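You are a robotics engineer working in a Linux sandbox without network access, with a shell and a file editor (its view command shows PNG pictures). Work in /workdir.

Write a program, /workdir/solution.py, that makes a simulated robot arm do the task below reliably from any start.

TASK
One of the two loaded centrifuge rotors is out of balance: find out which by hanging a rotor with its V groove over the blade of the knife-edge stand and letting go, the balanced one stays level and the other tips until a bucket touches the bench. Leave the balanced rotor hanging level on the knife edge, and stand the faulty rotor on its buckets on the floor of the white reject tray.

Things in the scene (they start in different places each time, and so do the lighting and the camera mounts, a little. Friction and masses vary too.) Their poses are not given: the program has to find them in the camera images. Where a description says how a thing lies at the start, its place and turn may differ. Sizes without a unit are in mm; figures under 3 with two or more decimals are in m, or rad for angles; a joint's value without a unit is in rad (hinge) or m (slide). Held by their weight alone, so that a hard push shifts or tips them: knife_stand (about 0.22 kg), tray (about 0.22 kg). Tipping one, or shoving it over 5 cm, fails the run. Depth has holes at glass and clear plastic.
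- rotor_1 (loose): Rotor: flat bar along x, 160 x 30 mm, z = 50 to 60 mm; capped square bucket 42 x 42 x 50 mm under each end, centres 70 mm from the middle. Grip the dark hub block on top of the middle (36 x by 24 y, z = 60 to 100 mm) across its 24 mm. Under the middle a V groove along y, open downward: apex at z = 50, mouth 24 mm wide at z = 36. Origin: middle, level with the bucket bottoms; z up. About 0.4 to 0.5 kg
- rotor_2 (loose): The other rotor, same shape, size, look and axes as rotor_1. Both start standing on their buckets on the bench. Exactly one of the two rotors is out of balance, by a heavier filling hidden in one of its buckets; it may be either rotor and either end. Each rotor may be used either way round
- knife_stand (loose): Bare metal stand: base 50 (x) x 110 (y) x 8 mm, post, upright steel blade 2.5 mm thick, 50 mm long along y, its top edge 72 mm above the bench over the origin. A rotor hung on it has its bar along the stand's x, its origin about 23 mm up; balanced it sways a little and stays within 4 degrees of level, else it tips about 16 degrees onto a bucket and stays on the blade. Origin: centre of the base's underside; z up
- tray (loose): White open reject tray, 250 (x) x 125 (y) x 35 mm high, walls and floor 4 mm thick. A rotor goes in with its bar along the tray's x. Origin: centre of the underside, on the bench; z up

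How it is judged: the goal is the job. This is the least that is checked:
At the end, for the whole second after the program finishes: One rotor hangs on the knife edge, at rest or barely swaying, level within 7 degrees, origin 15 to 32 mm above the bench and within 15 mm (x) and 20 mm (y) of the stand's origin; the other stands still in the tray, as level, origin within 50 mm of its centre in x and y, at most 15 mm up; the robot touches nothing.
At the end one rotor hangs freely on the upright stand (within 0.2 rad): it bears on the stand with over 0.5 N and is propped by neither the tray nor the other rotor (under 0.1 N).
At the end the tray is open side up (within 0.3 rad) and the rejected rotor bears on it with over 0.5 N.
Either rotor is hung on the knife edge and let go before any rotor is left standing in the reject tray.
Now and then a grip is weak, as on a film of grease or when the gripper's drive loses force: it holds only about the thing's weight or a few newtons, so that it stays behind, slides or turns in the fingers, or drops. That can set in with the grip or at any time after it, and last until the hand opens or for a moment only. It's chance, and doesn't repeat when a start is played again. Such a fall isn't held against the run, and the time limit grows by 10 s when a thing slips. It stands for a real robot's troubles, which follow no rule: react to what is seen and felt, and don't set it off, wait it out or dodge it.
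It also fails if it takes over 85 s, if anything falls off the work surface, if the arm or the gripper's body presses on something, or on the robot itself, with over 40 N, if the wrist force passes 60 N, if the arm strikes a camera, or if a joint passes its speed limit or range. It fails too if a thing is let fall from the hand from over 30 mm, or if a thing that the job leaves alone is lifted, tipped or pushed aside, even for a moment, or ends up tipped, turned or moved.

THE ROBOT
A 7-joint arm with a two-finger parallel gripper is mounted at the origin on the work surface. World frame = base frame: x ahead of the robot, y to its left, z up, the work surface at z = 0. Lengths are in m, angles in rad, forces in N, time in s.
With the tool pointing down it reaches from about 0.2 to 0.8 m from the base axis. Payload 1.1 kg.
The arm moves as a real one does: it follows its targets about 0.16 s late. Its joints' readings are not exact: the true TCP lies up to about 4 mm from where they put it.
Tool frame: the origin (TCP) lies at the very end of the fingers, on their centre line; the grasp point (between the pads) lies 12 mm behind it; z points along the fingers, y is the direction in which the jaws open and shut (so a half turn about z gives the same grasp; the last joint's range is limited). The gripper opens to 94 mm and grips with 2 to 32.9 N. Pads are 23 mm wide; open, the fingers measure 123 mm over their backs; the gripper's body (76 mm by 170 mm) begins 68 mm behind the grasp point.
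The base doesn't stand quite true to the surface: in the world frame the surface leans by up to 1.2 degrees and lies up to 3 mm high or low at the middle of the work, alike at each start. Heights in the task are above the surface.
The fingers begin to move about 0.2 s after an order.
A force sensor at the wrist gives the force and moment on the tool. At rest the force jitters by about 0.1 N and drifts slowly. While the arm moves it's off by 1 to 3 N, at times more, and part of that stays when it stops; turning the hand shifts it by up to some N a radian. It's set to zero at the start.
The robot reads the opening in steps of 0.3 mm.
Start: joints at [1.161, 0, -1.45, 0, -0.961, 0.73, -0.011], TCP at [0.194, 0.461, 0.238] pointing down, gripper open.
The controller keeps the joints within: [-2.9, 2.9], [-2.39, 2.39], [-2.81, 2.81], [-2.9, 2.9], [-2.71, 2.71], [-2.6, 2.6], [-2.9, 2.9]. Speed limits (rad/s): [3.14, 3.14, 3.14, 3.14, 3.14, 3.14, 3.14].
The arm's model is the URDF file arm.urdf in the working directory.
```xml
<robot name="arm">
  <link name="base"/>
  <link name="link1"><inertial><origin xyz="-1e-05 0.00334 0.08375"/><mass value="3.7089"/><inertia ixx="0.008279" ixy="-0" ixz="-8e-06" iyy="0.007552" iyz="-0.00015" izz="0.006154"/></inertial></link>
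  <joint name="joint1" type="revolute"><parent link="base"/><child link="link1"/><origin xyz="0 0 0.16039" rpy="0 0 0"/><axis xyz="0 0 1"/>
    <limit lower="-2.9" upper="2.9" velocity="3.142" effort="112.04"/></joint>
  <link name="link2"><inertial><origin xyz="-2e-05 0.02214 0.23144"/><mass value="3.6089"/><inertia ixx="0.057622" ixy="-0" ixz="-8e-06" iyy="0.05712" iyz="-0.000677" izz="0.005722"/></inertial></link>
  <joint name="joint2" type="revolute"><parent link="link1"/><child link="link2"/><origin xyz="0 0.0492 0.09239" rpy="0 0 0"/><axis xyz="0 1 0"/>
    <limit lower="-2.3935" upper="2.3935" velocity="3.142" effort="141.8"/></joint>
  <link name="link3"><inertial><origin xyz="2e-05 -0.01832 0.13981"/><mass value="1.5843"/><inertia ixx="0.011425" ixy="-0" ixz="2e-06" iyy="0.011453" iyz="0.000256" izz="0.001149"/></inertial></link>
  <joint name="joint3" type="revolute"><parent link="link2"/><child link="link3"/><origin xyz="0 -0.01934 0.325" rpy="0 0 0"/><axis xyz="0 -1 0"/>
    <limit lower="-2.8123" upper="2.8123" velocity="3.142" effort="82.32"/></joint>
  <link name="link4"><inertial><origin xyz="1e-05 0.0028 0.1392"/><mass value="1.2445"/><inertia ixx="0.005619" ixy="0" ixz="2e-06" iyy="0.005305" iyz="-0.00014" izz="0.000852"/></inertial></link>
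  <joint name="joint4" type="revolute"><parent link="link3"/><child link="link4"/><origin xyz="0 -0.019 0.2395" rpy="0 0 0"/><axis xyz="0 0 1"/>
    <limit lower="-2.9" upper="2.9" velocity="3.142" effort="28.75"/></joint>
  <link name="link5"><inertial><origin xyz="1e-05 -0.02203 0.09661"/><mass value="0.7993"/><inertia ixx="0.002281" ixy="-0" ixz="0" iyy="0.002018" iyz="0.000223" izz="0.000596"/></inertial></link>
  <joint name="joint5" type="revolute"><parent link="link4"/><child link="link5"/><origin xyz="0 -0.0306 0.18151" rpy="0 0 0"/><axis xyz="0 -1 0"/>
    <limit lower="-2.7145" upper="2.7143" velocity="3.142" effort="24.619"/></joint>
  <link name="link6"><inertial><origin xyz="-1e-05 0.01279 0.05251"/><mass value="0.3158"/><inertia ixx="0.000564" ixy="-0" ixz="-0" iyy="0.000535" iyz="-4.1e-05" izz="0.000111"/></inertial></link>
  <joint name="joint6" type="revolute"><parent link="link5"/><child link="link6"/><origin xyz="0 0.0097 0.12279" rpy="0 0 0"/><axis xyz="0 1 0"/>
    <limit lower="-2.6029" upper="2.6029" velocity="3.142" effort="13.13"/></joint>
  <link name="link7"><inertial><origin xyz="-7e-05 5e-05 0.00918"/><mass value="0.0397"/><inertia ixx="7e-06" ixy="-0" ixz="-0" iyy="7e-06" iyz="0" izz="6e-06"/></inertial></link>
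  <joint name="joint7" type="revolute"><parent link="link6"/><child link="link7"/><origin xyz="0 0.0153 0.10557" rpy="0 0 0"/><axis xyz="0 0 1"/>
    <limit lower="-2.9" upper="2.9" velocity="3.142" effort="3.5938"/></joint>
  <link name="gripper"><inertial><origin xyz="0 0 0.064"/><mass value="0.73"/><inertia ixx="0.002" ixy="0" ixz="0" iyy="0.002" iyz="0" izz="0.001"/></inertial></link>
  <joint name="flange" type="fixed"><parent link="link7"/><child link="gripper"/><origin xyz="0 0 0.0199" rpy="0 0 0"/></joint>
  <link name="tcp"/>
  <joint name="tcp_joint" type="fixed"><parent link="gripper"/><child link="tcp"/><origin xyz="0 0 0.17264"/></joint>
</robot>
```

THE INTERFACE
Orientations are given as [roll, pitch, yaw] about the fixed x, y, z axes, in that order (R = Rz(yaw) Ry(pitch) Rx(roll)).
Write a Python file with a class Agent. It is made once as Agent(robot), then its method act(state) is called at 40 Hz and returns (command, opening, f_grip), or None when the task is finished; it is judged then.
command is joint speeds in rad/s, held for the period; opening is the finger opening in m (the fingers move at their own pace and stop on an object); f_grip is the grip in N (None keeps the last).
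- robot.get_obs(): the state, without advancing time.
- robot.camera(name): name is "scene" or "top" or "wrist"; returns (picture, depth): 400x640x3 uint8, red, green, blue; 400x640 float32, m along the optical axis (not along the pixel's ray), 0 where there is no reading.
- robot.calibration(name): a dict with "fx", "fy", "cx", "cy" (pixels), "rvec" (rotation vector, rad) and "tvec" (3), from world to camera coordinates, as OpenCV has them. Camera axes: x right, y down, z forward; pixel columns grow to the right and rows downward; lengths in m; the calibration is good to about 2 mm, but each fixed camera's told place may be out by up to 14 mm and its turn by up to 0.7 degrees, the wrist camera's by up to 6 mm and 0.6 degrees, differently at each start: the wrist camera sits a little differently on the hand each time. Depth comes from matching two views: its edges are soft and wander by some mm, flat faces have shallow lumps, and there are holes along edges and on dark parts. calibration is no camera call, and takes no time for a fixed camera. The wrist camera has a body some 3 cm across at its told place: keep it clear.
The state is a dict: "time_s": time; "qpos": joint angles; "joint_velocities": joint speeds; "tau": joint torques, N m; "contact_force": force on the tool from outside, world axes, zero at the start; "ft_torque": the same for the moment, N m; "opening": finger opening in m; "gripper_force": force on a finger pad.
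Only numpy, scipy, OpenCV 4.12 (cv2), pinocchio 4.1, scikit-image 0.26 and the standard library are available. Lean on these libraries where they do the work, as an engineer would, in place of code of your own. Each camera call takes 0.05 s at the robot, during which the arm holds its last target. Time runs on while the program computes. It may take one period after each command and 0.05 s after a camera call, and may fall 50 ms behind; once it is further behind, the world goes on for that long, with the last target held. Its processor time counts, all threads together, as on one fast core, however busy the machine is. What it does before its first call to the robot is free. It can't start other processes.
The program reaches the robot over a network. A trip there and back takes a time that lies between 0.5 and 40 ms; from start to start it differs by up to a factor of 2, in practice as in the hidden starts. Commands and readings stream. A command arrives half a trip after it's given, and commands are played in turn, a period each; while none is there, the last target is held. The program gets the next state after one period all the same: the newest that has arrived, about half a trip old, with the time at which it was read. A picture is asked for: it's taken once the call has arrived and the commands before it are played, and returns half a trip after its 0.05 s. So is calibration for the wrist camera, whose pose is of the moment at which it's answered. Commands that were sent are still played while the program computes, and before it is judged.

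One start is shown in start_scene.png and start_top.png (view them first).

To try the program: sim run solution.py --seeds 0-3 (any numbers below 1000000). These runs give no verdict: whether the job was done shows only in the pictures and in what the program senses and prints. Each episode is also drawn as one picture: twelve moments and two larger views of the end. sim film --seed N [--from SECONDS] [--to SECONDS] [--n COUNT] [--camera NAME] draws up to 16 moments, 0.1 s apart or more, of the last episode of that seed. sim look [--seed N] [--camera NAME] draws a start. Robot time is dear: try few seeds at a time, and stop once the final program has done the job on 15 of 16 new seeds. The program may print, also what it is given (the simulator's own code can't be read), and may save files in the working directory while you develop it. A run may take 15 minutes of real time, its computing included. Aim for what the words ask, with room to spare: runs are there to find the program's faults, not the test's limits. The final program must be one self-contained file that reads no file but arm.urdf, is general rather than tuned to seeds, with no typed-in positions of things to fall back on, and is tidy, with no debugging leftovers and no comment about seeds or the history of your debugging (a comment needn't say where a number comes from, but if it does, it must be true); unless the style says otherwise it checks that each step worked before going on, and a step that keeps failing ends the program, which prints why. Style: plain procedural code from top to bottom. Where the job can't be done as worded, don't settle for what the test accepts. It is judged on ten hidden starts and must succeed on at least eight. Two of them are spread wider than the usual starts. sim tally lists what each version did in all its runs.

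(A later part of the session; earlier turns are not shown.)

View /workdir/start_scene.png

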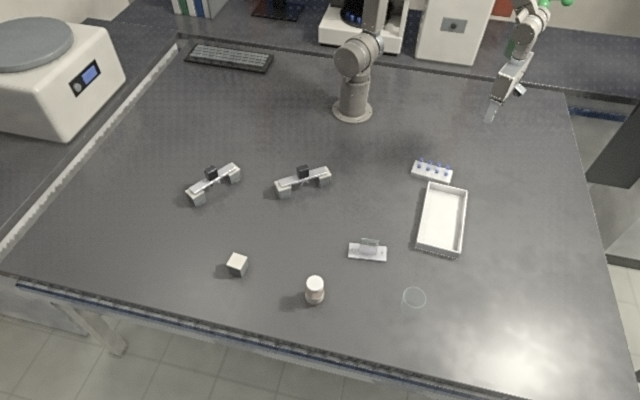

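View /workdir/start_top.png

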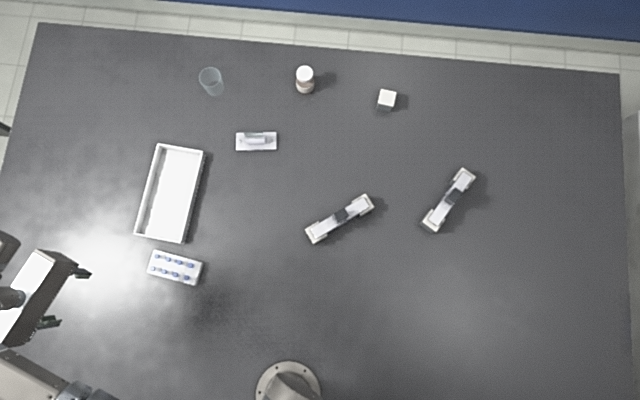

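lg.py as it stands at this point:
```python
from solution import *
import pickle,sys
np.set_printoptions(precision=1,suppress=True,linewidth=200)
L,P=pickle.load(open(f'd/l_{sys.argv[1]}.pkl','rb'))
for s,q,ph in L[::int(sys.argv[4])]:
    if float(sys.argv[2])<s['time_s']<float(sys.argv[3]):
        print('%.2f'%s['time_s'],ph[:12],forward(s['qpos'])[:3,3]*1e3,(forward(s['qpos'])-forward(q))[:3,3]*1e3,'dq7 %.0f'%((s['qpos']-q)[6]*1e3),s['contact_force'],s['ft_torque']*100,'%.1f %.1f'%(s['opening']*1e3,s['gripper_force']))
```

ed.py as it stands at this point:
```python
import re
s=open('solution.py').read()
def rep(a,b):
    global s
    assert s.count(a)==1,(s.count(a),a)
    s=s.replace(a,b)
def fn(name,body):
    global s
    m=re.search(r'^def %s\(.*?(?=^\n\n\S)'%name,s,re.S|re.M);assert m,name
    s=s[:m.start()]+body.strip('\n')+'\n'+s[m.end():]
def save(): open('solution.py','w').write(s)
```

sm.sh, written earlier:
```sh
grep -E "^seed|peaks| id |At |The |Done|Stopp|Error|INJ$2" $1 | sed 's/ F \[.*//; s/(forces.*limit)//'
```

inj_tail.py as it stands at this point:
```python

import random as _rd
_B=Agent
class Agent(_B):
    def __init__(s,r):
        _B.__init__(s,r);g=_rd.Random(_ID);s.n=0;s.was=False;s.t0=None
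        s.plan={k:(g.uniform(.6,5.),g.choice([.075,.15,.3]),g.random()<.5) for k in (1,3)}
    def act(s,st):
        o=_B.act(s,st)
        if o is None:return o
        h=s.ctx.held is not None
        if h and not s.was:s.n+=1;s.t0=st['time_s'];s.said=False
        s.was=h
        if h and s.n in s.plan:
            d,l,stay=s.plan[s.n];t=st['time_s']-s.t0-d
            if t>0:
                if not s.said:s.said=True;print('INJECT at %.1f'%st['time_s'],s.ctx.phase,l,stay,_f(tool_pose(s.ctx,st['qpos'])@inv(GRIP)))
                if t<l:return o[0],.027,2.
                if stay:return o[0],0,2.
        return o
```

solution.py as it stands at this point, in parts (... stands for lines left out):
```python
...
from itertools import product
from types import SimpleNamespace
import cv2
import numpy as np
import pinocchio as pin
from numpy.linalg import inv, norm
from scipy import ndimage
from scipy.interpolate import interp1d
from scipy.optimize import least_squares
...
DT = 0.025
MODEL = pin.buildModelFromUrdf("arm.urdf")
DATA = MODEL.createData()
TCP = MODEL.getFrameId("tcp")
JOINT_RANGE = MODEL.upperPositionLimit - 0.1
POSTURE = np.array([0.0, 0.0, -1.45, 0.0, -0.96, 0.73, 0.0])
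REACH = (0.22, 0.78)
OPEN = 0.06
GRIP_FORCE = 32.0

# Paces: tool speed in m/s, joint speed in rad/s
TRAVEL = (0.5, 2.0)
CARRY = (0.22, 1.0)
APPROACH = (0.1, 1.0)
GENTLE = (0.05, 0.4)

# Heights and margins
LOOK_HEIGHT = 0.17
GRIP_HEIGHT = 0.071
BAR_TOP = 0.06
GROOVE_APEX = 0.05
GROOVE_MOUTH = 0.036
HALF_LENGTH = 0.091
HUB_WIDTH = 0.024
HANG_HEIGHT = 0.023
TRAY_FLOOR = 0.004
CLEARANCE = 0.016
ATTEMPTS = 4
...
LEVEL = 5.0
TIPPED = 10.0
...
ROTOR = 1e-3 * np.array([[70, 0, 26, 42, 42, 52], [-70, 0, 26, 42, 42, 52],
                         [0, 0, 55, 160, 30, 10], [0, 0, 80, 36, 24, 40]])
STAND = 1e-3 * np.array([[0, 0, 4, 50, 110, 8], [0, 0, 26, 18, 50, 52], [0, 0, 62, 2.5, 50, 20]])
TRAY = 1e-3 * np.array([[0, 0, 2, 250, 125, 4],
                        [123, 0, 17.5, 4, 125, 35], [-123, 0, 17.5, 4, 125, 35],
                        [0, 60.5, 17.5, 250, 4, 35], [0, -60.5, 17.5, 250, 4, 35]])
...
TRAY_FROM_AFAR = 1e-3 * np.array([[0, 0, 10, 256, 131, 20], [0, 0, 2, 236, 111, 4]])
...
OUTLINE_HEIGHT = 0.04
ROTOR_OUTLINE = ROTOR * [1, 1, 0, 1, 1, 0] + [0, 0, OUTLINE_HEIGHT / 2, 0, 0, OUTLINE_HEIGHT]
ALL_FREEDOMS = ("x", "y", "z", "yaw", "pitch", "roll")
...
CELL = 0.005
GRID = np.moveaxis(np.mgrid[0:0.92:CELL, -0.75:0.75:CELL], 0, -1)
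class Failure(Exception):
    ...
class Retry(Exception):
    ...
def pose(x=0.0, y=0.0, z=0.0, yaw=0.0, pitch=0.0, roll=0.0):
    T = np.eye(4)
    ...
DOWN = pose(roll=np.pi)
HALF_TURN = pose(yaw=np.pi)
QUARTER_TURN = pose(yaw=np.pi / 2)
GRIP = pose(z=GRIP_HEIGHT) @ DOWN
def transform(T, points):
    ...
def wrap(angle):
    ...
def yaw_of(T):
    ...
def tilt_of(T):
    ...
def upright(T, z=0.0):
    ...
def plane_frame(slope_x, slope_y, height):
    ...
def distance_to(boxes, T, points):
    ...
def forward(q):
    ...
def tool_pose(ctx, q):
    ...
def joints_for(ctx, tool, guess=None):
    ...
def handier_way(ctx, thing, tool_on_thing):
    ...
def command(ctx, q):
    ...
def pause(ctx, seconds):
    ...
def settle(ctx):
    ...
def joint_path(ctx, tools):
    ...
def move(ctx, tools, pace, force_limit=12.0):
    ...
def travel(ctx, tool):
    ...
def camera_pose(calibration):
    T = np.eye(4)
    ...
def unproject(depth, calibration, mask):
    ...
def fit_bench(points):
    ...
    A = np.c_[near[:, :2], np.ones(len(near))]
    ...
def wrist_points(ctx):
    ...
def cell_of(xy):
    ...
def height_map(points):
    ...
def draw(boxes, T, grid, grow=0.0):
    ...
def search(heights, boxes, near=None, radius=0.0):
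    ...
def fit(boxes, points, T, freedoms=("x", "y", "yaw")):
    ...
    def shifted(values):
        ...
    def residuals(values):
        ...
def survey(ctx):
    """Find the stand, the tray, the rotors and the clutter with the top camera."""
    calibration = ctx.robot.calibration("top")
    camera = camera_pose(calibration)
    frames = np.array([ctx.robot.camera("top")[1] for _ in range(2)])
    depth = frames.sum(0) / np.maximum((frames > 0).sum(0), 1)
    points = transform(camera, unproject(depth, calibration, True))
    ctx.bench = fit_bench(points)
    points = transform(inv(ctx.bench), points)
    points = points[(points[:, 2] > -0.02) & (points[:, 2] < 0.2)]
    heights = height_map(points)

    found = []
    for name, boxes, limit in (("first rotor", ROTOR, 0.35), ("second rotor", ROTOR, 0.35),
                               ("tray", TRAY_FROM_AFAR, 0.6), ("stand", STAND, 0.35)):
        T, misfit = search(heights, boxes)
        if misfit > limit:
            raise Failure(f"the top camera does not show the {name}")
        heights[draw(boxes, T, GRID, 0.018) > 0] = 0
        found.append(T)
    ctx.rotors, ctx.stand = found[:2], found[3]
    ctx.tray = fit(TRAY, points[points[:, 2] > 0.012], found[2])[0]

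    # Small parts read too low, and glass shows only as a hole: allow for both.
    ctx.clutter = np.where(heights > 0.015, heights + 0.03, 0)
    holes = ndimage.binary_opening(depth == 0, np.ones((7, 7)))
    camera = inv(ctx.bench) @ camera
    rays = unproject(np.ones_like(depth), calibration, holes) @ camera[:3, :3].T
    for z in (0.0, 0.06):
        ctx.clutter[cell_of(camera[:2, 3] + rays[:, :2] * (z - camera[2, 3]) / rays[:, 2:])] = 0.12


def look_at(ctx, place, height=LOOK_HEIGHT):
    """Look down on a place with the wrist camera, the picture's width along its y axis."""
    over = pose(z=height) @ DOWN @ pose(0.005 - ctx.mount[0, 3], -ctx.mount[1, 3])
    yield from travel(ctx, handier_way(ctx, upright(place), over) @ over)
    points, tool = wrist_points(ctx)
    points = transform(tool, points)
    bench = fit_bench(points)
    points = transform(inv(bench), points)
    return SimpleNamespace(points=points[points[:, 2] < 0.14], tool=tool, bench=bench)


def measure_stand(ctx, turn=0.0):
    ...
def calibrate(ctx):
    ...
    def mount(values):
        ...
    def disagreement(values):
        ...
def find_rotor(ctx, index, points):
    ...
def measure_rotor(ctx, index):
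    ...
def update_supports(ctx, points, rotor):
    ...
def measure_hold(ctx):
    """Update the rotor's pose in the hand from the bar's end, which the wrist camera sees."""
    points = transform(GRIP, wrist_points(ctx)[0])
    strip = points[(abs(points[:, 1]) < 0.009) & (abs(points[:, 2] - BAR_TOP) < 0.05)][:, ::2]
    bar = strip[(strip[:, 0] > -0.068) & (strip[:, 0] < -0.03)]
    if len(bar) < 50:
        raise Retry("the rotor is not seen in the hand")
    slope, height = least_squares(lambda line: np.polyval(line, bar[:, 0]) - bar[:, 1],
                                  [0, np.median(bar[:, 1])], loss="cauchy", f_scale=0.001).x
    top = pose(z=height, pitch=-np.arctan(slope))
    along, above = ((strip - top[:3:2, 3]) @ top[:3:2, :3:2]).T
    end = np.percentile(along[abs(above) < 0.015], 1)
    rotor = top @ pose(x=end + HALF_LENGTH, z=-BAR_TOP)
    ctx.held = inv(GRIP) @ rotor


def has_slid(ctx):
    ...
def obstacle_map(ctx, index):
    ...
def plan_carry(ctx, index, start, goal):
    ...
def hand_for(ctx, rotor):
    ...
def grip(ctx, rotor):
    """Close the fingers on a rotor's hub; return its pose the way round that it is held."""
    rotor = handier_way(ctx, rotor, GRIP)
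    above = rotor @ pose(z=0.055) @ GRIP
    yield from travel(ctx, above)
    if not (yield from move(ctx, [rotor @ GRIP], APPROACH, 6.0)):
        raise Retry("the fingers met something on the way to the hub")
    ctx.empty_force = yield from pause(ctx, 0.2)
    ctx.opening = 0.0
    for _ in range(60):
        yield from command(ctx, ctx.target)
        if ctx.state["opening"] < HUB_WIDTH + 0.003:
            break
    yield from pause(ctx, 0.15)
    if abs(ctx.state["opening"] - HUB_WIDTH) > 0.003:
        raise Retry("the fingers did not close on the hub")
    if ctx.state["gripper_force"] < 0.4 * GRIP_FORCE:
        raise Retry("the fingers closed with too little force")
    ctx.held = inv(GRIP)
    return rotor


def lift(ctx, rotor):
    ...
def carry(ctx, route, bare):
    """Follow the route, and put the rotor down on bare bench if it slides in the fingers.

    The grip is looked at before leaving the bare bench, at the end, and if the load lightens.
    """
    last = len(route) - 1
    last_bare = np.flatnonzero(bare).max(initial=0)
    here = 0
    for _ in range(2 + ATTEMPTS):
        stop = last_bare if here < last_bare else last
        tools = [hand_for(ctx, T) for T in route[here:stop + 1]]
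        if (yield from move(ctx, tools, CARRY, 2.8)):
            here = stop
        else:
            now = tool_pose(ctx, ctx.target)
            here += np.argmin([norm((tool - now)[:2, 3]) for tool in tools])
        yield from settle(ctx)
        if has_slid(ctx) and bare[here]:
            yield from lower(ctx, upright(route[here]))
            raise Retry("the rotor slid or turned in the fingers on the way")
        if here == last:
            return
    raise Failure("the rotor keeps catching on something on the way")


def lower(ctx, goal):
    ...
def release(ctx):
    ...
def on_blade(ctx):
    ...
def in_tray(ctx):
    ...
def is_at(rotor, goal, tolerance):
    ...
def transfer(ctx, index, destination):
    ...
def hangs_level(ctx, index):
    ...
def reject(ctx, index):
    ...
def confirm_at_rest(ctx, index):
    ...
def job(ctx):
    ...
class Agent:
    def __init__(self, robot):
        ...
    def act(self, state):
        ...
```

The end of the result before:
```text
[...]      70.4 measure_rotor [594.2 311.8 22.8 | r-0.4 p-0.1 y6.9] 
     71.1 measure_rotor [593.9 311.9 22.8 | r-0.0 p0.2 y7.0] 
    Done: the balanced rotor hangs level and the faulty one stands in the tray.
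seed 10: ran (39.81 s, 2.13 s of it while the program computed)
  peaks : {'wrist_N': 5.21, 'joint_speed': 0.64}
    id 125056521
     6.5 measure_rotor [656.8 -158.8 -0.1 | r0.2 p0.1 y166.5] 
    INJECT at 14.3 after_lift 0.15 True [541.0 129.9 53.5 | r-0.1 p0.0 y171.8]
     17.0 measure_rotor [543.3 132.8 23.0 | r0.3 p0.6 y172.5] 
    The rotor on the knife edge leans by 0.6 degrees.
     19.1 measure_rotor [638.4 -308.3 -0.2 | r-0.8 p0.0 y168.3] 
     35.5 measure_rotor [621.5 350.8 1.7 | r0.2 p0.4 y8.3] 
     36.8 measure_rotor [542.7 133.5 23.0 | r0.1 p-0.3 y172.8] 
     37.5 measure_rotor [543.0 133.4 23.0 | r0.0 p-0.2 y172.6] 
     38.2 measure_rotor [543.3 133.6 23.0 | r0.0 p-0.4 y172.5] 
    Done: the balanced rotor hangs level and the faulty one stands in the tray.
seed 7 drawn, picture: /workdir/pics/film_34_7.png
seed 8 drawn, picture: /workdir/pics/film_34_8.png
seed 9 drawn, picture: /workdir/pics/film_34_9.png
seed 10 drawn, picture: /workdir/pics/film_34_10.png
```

```bash
cd /workdir; grep -A45 "^seed 7: " r2.txt | sed 's/ *search/ s/g' | grep -E "hold|grip|lower|At"; python3 lg.py 137369859 9.9 12.3 4;  python3 lg.py 137369859 31.8 34.2 4; sim film --seed 8 --from 32.8 --to 35 --n 12
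```

```text
     9.8 grip [444.8 -179.5 -0.5 | r-0.0 p0.1 y-126.6]  F [-0.7 -0.9  1.2] g31.8 o23.8
     10.9 measure_hold  [3.1 0.0 -17.1 | r0.0 p-0.1 y0.0] F [-0.6 -0.2 -1.8] g20.9 o23.8
     12.2 lower   F [-0.3 -0.2  2.2] g20.9 o23.8
    At 12.2 s the rotor slid or turned in the fingers as it was lifted.
     18.2 grip [447.7 -182.0 -0.6 | r0.5 p-0.1 y-126.3]  F [-0.9 -0.4  1.3] g31.7 o23.8
     19.3 measure_hold  [1.6 -0.0 0.5 | r0.0 p0.1 y0.0] F [ 0.3 -0.5 -5.3] g31.8 o23.8
     22.7 measure_hold  [2.0 0.0 0.6 | r0.0 p0.1 y0.0] F [ 0.1 -2.  -4.9] g31.8 o23.8
     23.8 measure_hold  [2.0 -0.0 0.5 | r-0.0 p0.1 y0.0] F [-0.2 -2.6 -4.9] g31.8 o23.8
     25.8 lower   F [-1.8 -3.2  1. ] g31.7 o23.8
     31.9 grip [510.7 228.1 24.1 | r-0.9 p15.9 y175.3]  F [-1.2 -2.3  1.2] g31.8 o23.8
     33.0 measure_hold  [6.4 -0.0 -12.3 | r0.0 p0.1 y0.0] F [-0.9 -2.6 -4.6] g32.0 o23.8
     34.1 lower   F [-3.  -4.1  6.1] g32.0 o23.8
    At 34.1 s the rotor slid or turned in the fingers as it was lifted.
     40.2 grip [510.9 228.7 24.1 | r-0.3 p15.8 y175.8]  F [-0.9 -2.7  0.8] g31.9 o23.8
     41.3 measure_hold  [2.3 0.0 -1.2 | r-0.0 p0.4 y0.0] F [-1.1 -2.8 -4.2] g31.9 o23.8
     43.8 measure_hold  [2.6 -0.0 -1.0 | r-0.0 p0.2 y0.0] F [-0.  -2.3 -4.9] g31.9 o23.8
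     45.0 measure_hold  [2.7 0.0 -0.7 | r-0.0 p-0.1 y0.0] F [-0.3 -2.4 -4.9] g31.9 o23.8
     47.2 lower   F [-2.1 -2.7  2.4] g31.9 o23.8
9.91 lift [ 445.8 -180.3   72.6] [ 1.  -0.1  0.4] dq7 -1 [-0.2  0.1  0.8] [ 2.5 -1.2  0.9] 23.8 22.0
10.01 lift [ 445.8 -180.3   72.6] [ 1. -0. -1.] dq7 -1 [-0.1 -0.2 -0.1] [-0.6 -0.3  1.3] 23.8 20.9
10.11 lift [ 445.8 -180.3   72.6] [ 0.9 -0.  -4.4] dq7 -1 [-0.1 -0.2  0. ] [-1.4 -0.1  1.4] 23.8 20.9
10.21 lift [ 445.6 -180.3   72.6] [ 0.8  0.1 -8.8] dq7 -1 [ 0.7 -0.8 -1.1] [-12.1 -22.2   0. ] 23.8 20.9
10.31 lift [ 443.8 -179.5   72.8] [ -1.    0.9 -12.9] dq7 -1 [ 0.7 -0.7 -2.3] [-16.1 -21.7   0.8] 23.8 20.9
10.41 lift [ 442.3 -178.8   76.9] [ -2.5   1.6 -11.7] dq7 -1 [-0.1 -0.6 -1.9] [-3.9 -3.   0.2] 23.8 20.9
10.51 lift [ 443.1 -179.2   83.1] [-1.6  1.3 -6.6] dq7 -1 [-0.7 -0.2 -1.8] [ 6.7 11.3 -1.1] 23.8 20.9
10.61 lift [ 444.7 -179.8   87.5] [-0.1  0.6 -2.4] dq7 -1 [-0.1 -0.2 -1.4] [ 3.1  7.4 -0.1] 23.8 20.9
10.71 lift [ 445.1 -180.    89.4] [ 0.3  0.4 -0.4] dq7 -1 [-0.7 -0.2 -1.7] [ 5.1 10.1  0.2] 23.8 20.9
10.81 lift [ 445.2 -180.    89.9] [0.4 0.4 0.1] dq7 -1 [-0.6 -0.2 -2. ] [ 5.6 11.  -0.5] 23.8 20.9
10.96 lower [ 445.3 -180.1   90.2] [0.5 0.3 0.6] dq7 -1 [-0.5 -0.  -1.9] [ 6.  12.9 -0.9] 23.8 20.9
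11.06 lower [ 445.4 -180.1   90.4] [0.6 0.3 1. ] dq7 -0 [-0.4  0.  -1.9] [6.1 9.8 0.2] 23.8 20.9
11.16 lower [ 445.4 -180.1   90.4] [0.6 0.3 1.4] dq7 -0 [-0.1 -0.2 -1.9] [ 4.8  8.4 -0.1] 23.8 20.9
11.26 lower [ 445.4 -180.1   90.4] [0.6 0.3 1.8] dq7 -0 [-0.1 -0.3 -2.1] [4.8 8.2 0.4] 23.8 20.9
11.36 lower [ 445.4 -180.1   90.4] [0.6 0.3 2.2] dq7 -0 [-0.4  0.  -1.8] [4.8 8.7 0.5] 23.8 20.9
11.46 lower [ 445.4 -180.1   90.4] [0.6 0.3 2.6] dq7 -0 [-0.  -0.1 -2.1] [4.2 8.5 1.1] 23.8 20.9
11.56 lower [ 445.5 -180.1   90.4] [0.7 0.3 2.9] dq7 -0 [-0.9 -0.2 -0.7] [ 5.1 19.2  0.7] 23.8 20.9
11.66 lower [ 445.8 -180.3   90.4] [1.  0.1 3.1] dq7 -0 [-0.4 -0.2 -1.1] [ 4.  14.6 -0.5] 23.8 20.9
11.76 lower [ 446.1 -180.4   90.4] [1.3 0.  3.3] dq7 -0 [-0.4 -0.3 -1.2] [ 3.6 13.9 -0.2] 23.8 20.9
11.86 lower [ 446.2 -180.5   90.4] [ 1.4 -0.1  3.6] dq7 -0 [-0.5 -0.1 -1.5] [ 4.1 14.3 -0.5] 23.8 20.9
11.96 lower [ 446.7 -180.7   90.4] [ 1.9 -0.3  4. ] dq7 -0 [-0.6 -0.1 -1.9] [ 4.5 13.7 -0.1] 23.8 20.9
12.06 lower [ 447.4 -181.    90.5] [ 2.6 -0.6  4.5] dq7 -0 [-0.3 -0.3 -2.2] [ 2.  12.9 -0.2] 23.8 20.9
12.16 lower [ 447.5 -181.    90.4] [ 2.7 -0.6  4.2] dq7 -0 [-0.4  0.   2. ] [11.9 17.5 -0.8] 23.8 20.9
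12.26 release [ 447.4 -181.    89.9] [ 2.7 -0.6  3.7] dq7 -0 [ 0.  -0.3  1.9] [ 5.7  9.9 -0.1] 23.8 20.9
31.90 grip [492.1 228.   99. ] [0.8 0.4 1.3] dq7 0 [-1.1 -2.5  1.1] [-4.7 23.1  0. ] 23.8 31.8
32.00 lift [492.1 227.9  99. ] [0.8 0.3 1.2] dq7 0 [-0.5 -2.4  0.3] [-14.1  17.6   1.5] 23.8 25.5
32.10 lift [492.1 227.9  99. ] [0.8 0.2 0.4] dq7 1 [-0.8 -2.1  1.3] [ 0.1 16.   3.3] 23.8 20.6
32.20 lift [492.1 227.9  99. ] [ 0.7  0.3 -2. ] dq7 2 [-0.7 -2.3  1.5] [ 1.1 15.9  2.8] 23.8 20.6
32.30 lift [492.1 227.9  99. ] [ 0.7  0.3 -6.1] dq7 3 [-1.  -2.   1.3] [ 1.  15.9  2.4] 23.8 20.6
32.40 lift [491.7 227.6  99. ] [  0.3   0.1 -10.7] dq7 5 [ 0.4 -1.5  2.1] [ 18.2 -11.7   5.9] 23.8 20.6
32.50 lift [489.6 226.1  99.7] [ -1.7  -1.4 -13.7] dq7 4 [-0.7 -1.3 -1.7] [ 2.7 20.4  2.7] 23.8 20.6
32.60 lift [489.6 225.7 104.9] [ -1.7  -1.8 -10.4] dq7 3 [-0.9 -3.2 -1.9] [-20.7  24.6  -3. ] 23.8 20.6
32.70 lift [490.8 226.1 110.9] [-0.5 -1.3 -4.9] dq7 1 [-1.  -3.2 -1.3] [-23.7  27.1  -3.3] 23.8 20.6
32.80 lift [491.1 226.2 113.6] [-0.3 -1.3 -2.2] dq7 1 [-0.8 -2.7 -4.3] [-2.1 45.8  1.2] 23.8 32.0
32.90 lift [491.1 226.6 114.7] [-0.2 -0.9 -1.1] dq7 0 [-1.2 -2.4 -4.6] [-4.3 44.4  1.2] 23.8 32.0
33.00 lift [491.2 227.3 115.4] [-0.1 -0.2 -0.4] dq7 0 [-0.7 -2.5 -4.4] [-4.4 43.2  1.4] 23.8 32.0
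33.15 lower [491.5 227.6 116.2] [0.2 0.1 1.4] dq7 -0 [-1.  -2.7 -4.5] [-5.6 43.2  0.2] 23.8 32.0
33.25 lower [491.5 227.7 116.2] [0.2 0.2 2.4] dq7 -1 [-0.8 -2.5 -4.4] [-5.7 43.9  0.9] 23.8 32.0
33.35 lower [491.7 227.3 116.2] [ 0.4 -0.2  3.4] dq7 -1 [-0.9 -2.8 -4.5] [-6.4 42.1  0.5] 23.8 32.0
33.45 lower [491.8 227.1 116.2] [ 0.5 -0.4  4.4] dq7 -1 [-0.5 -2.5 -4.7] [-6.1 42.8  1. ] 23.8 32.0
33.55 lower [492.4 227.5 116.4] [ 1.1 -0.   5.6] dq7 -2 [-0.6 -2.6 -4.7] [-4.  42.2  1.2] 23.8 32.0
33.65 lower [492.9 227.8 116.5] [1.6 0.2 6.7] dq7 -2 [-1.4 -2.7 -5. ] [-9.9 48.7  0.1] 23.8 32.0
33.75 lower [493.9 228.5 116.7] [2.6 0.9 7.8] dq7 -2 [-1.1 -2.5 -4. ] [-5.9 48.7  0.3] 23.8 32.0
33.85 lower [493.6 228.4 115.1] [2.3 0.9 7.1] dq7 -1 [-1.6 -2.6 -3.7] [-4.7 52.5  0.7] 23.8 32.0
33.95 lower [492.7 228.  112.2] [1.4 0.4 5.2] dq7 -1 [-1.5 -2.6 -4.5] [-6.3 54.5 -0.2] 23.8 32.0
34.05 lower [493.  228.2 111.3] [1.7 0.6 3.9] dq7 -1 [-2.7 -3.9  5. ] [-43.6  54.   -4.3] 23.8 32.0
34.15 release [493.4 228.4 111.2] [2.1 0.9 3.7] dq7 -0 [-2.9 -4.2  7.1] [-51.2  53.2  -6.4] 23.8 32.0
picture: /workdir/pics/part_0_8.png
```

View /workdir/pics/part_0_8.png

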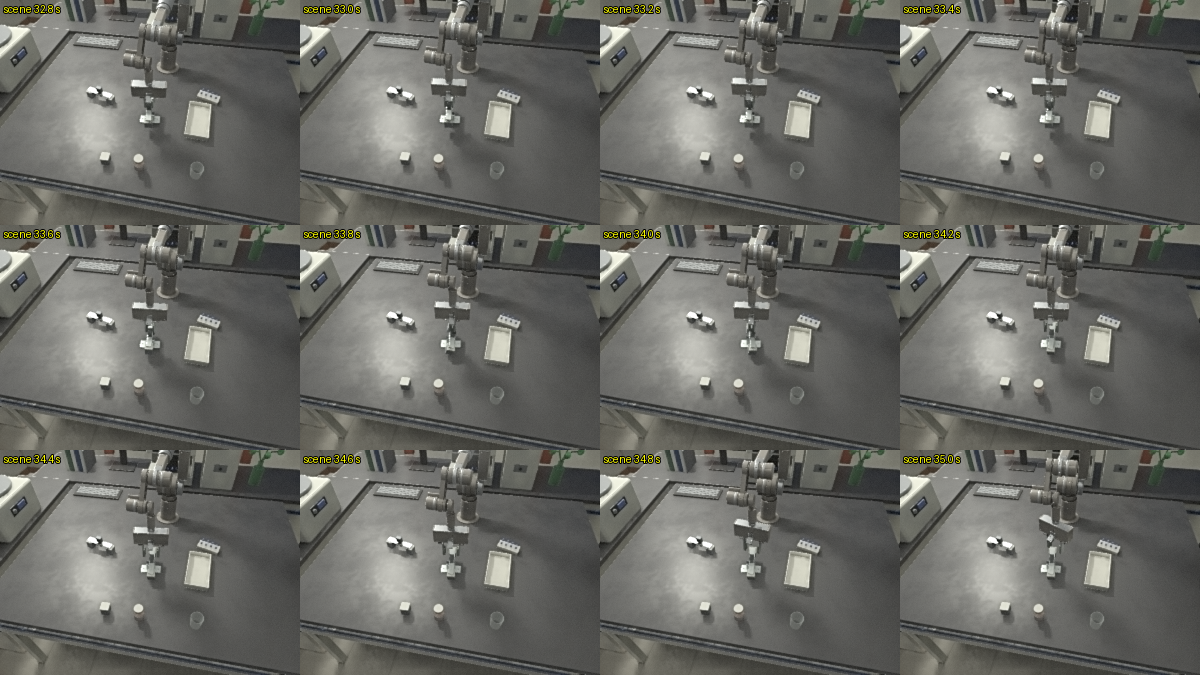

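```bash
cd /workdir; rm d/l_*; cat > e5.py <<'E'
from ed import *
import ed
fn('has_slid','''
def grip_is_failing(ctx):
    """Look whether the rotor has slid or turned in the fingers, or the grip has weakened."""
    measure_hold(ctx)
    shift = GRIP @ ctx.held
    return shift[2, 3] < -0.008 or tilt_of(shift) > LEVEL or ctx.state["gripper_force"] < FIRM_GRIP
''')
ed.s=ed.s.replace('has_slid','grip_is_failing')
rep('< 0.4 * GRIP_FORCE','< FIRM_GRIP')
rep('GRIP_FORCE = 32.0\n','GRIP_FORCE = 32.0\nFIRM_GRIP = 0.7 * GRIP_FORCE\n')
rep('the rotor slid or turned in the fingers as it was lifted','the grip gave way as the rotor was lifted')
rep('the rotor slid or turned in the fingers on the way','the grip gave way as the rotor was carried')
rep('if it slides in the fingers.','if the grip gives way.')
rep('''        raise Retry("the rotor is not seen in the hand")''','''        return''')
rep("from the bar's end, which the wrist camera sees.","from the bar's end, if the wrist camera sees it.")
rep('''    bench = fit_bench(points)
    points = transform(inv(bench), points)
''','''    on_tray = (abs(transform(inv(ctx.tray), points)[:, :2]) < TRAY[0, 3:5] / 2 + 0.015).all(1)
    bench = fit_bench(points[~on_tray])
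    points = transform(inv(bench), points)
''')
save()
E
python3 e5.py; sed -i 's/g.uniform(.6,5.)/g.uniform(2.,4.6)/' inj_tail.py; cat solution.py dbg_tail.py inj_tail.py > inj.py; sim run inj.py --seeds 1,3,5,11,12,13 > r3.txt; sh sm.sh r3.txt "|measure_rotor"
```

```text
seed 1: ran (70.14 s, 2.88 s of it while the program computed)
  peaks : {'wrist_N': 6.51, 'joint_speed': 0.64}
    id 37108490
     6.3 measure_rotor [584.9 -78.0 -0.2 | r0.7 p-0.1 y15.5] 
    INJECT at 12.5 after_lift 0.3 True [500.8 95.9 54.1 | r-0.1 p0.4 y-168.3]
    At 12.7 s the rotor slipped out of the fingers.
     14.9 measure_rotor [500.5 144.8 2.3 | r-0.1 p-1.6 y8.7] 
    The rotor is not in its place; picking it up again.
     27.0 measure_rotor [459.6 309.9 24.6 | r1.2 p-15.9 y10.6] 
    The rotor on the knife edge leans by 15.9 degrees.
    At 33.0 s the grip gave way as the rotor was lifted.
     35.2 measure_rotor [459.0 311.1 24.5 | r0.3 p-15.8 y10.8] 
    The rotor is not in its place; picking it up again.
     47.9 measure_rotor [597.4 153.8 3.9 | r-0.1 p0.0 y-1.2] 
     52.0 measure_rotor [555.1 -243.8 -0.1 | r0.2 p0.0 y-2.7] 
     66.1 measure_rotor [447.3 302.5 22.9 | r0.1 p0.1 y12.8] 
    The rotor on the knife edge leans by 0.2 degrees.
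     67.1 measure_rotor [448.5 302.2 23.0 | r-0.4 p-0.2 y13.1] 
     67.9 measure_rotor [448.7 302.8 22.9 | r-0.1 p0.1 y12.9] 
     68.6 measure_rotor [447.7 302.5 22.9 | r0.1 p0.3 y13.0] 
    Done: the balanced rotor hangs level and the faulty one stands in the tray.
seed 3: ran (22.99 s, 1.76 s of it while the program computed)
  peaks : {'wrist_N': 4.08, 'joint_speed': 0.63}
    id 8040487
     6.7 measure_rotor [403.3 -259.4 -0.2 | r0.1 p-0.0 y90.4] 
    INJECT at 15.1 after_lift 0.3 False [368.2 209.1 35.9 | r-0.1 p0.0 y104.4]
    At 15.7 s the rotor slipped out of the fingers.
        search 0.4517    fit 0.6688    search 0.4553    fit 0.5375    search 0.4243    fit 0.5166    search 0.4364    fit 0.5240Stopped: the wrist camera does not show the rotor upright.
seed 5: ran (64.76 s, 2.83 s of it while the program computed)
  peaks : {'wrist_N': 8.44, 'joint_speed': 0.64}
    id 23690350
     6.5 measure_rotor [597.0 -173.8 -0.6 | r-0.4 p0.0 y64.2] 
    INJECT at 12.9 after_lift 0.15 False [580.6 -116.0 27.3 | r0.3 p0.3 y-167.3]
    At 13.4 s the rotor slipped out of the fingers.
     15.8 measure_rotor [564.2 -84.2 -0.6 | r-0.1 p-0.0 y-0.5] 
    The rotor is not in its place; picking it up again.
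     28.5 measure_rotor [500.1 240.4 23.9 | r0.1 p-15.8 y173.4] 
    The rotor on the knife edge leans by 15.8 degrees.
    INJECT at 35.4 after_lift 0.075 False [545.6 166.1 57.5 | r-0.1 p0.2 y172.0]
     42.4 measure_rotor [617.6 56.8 3.4 | r-0.1 p-0.0 y167.6] 
     46.4 measure_rotor [386.8 -193.4 -0.7 | r0.1 p-0.0 y71.1] 
     61.0 measure_rotor [510.9 238.0 22.4 | r-0.6 p-1.3 y172.7] 
    The rotor on the knife edge leans by 1.5 degrees.
     61.7 measure_rotor [511.0 237.7 22.4 | r0.3 p-0.7 y172.8] 
     62.4 measure_rotor [512.4 238.3 22.4 | r-0.7 p0.0 y172.9] 
     63.2 measure_rotor [511.9 237.8 22.4 | r0.2 p0.1 y172.8] 
    Done: the balanced rotor hangs level and the faulty one stands in the tray.
seed 11: ran (59.2 s, 2.86 s of it while the program computed)
  peaks : {'wrist_N': 11.43, 'joint_speed': 0.64}
    id 24937042
     6.7 measure_rotor [389.1 -326.9 -0.5 | r0.2 p0.1 y56.5] 
    INJECT at 13.2 after_lift 0.3 False [456.4 -112.0 17.6 | r0.1 p0.2 y107.7]
    At 14.5 s the grip gave way as the rotor was carried.
     16.7 measure_rotor [490.7 -57.3 -0.5 | r0.2 p-0.0 y126.9] 
    The rotor is not in its place; picking it up again.
     28.2 measure_rotor [561.2 50.8 24.2 | r0.2 p15.9 y169.9] 
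    The rotor on the knife edge leans by 15.9 degrees.
    INJECT at 36.2 after_lift 0.15 True [425.3 239.7 44.6 | r0.1 p-0.2 y171.6]
    At 36.3 s the rotor slipped out of the fingers.
     38.6 measure_rotor [433.5 243.0 3.5 | r-0.2 p0.0 y171.8] 
     42.2 measure_rotor [569.0 -392.1 -0.5 | r0.5 p0.0 y47.6] 
     55.3 measure_rotor [548.4 51.5 22.5 | r-0.0 p-0.4 y171.9] 
    The rotor on the knife edge leans by 0.4 degrees.
     56.1 measure_rotor [547.9 51.7 22.5 | r0.2 p-0.4 y171.8] 
     56.8 measure_rotor [547.6 51.1 22.5 | r0.6 p-0.2 y171.8] 
     57.6 measure_rotor [546.8 52.0 22.4 | r-0.0 p0.0 y171.9] 
    Done: the balanced rotor hangs level and the faulty one stands in the tray.
seed 12: ran (61.32 s, 2.67 s of it while the program computed)
  peaks : {'wrist_N': 5.24, 'joint_speed': 0.64}
    id 683097216
     6.3 measure_rotor [689.3 -103.6 0.2 | r0.2 p-0.1 y18.3] 
    INJECT at 13.0 after_lift 0.3 True [521.2 74.9 45.9 | r-0.2 p0.4 y173.6]
    At 13.3 s the rotor slipped out of the fingers.
     15.6 measure_rotor [528.3 73.8 0.3 | r-0.4 p0.0 y174.4] 
    The rotor is not in its place; picking it up again.
     27.9 measure_rotor [481.5 363.1 25.1 | r-0.1 p15.9 y173.2] 
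    The rotor on the knife edge leans by 15.9 degrees.
    INJECT at 35.4 after_lift 0.3 False [570.9 198.0 55.0 | r0.0 p0.0 y170.9]
    At 35.6 s the rotor slipped out of the fingers.
     37.9 measure_rotor [606.2 174.0 4.2 | r0.2 p-0.2 y171.2] 
     42.5 measure_rotor [629.3 -334.5 0.2 | r-0.6 p-0.0 y150.0] 
     57.1 measure_rotor [468.5 365.4 23.3 | r-0.8 p-0.3 y173.6] 
    The rotor on the knife edge leans by 0.8 degrees.
     58.2 measure_rotor [469.7 364.5 23.4 | r-0.5 p-0.1 y173.8] 
     59.0 measure_rotor [468.9 364.8 23.3 | r-0.3 p-0.3 y173.8] 
     59.7 measure_rotor [468.9 364.7 23.4 | r-0.3 p-0.2 y173.6] 
    Done: the balanced rotor hangs level and the faulty one stands in the tray.
seed 13: ran (72.94 s, 2.91 s of it while the program computed)
  peaks : {'wrist_N': 6.24, 'joint_speed': 0.64}
    id 919639023
     6.3 measure_rotor [496.6 -77.2 -0.4 | r0.1 p-0.1 y71.3] 
    INJECT at 14.2 after_lift 0.075 False [438.8 264.3 52.0 | r-0.0 p0.1 y178.4]
    At 14.6 s the rotor slipped out of the fingers.
     16.9 measure_rotor [450.3 263.2 -0.4 | r-0.4 p0.1 y-3.6] 
    The rotor is not in its place; picking it up again.
     27.4 measure_rotor [451.6 331.0 24.3 | r-0.1 p-15.9 y-4.2] 
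    The rotor on the knife edge leans by 15.9 degrees.
    INJECT at 34.6 after_lift 0.3 False [441.7 218.0 27.7 | r-0.0 p0.1 y173.4]
    At 35.5 s the grip gave way as the rotor was carried.
     37.8 measure_rotor [442.3 174.9 -0.4 | r0.1 p-0.1 y172.4] 
    The rotor is not in its place; picking it up again.
     51.1 measure_rotor [689.1 166.0 3.6 | r-0.3 p0.1 y168.0] 
     55.5 measure_rotor [578.7 -239.5 -0.4 | r0.2 p-0.1 y15.6] 
     69.0 measure_rotor [440.5 330.7 22.6 | r-0.2 p0.4 y-2.9] 
    The rotor on the knife edge leans by 0.4 degrees.
     70.0 measure_rotor [440.2 331.3 22.5 | r0.6 p0.1 y-2.5] 
     70.7 measure_rotor [439.9 331.7 22.5 | r0.6 p0.3 y-2.5] 
     71.4 measure_rotor [440.0 330.5 22.6 | r-0.5 p0.3 y-2.7] 
    Done: the balanced rotor hangs level and the faulty one stands in the tray.
seed 1 drawn, picture: /workdir/pics/film_40_1.png
seed 3 drawn, picture: /workdir/pics/film_40_3.png
seed 5 drawn, picture: /workdir/pics/film_40_5.png
seed 11 drawn, picture: /workdir/pics/film_40_11.png
seed 12 drawn, picture: /workdir/pics/film_40_12.png
seed 13 drawn, picture: /workdir/pics/film_40_13.png
```

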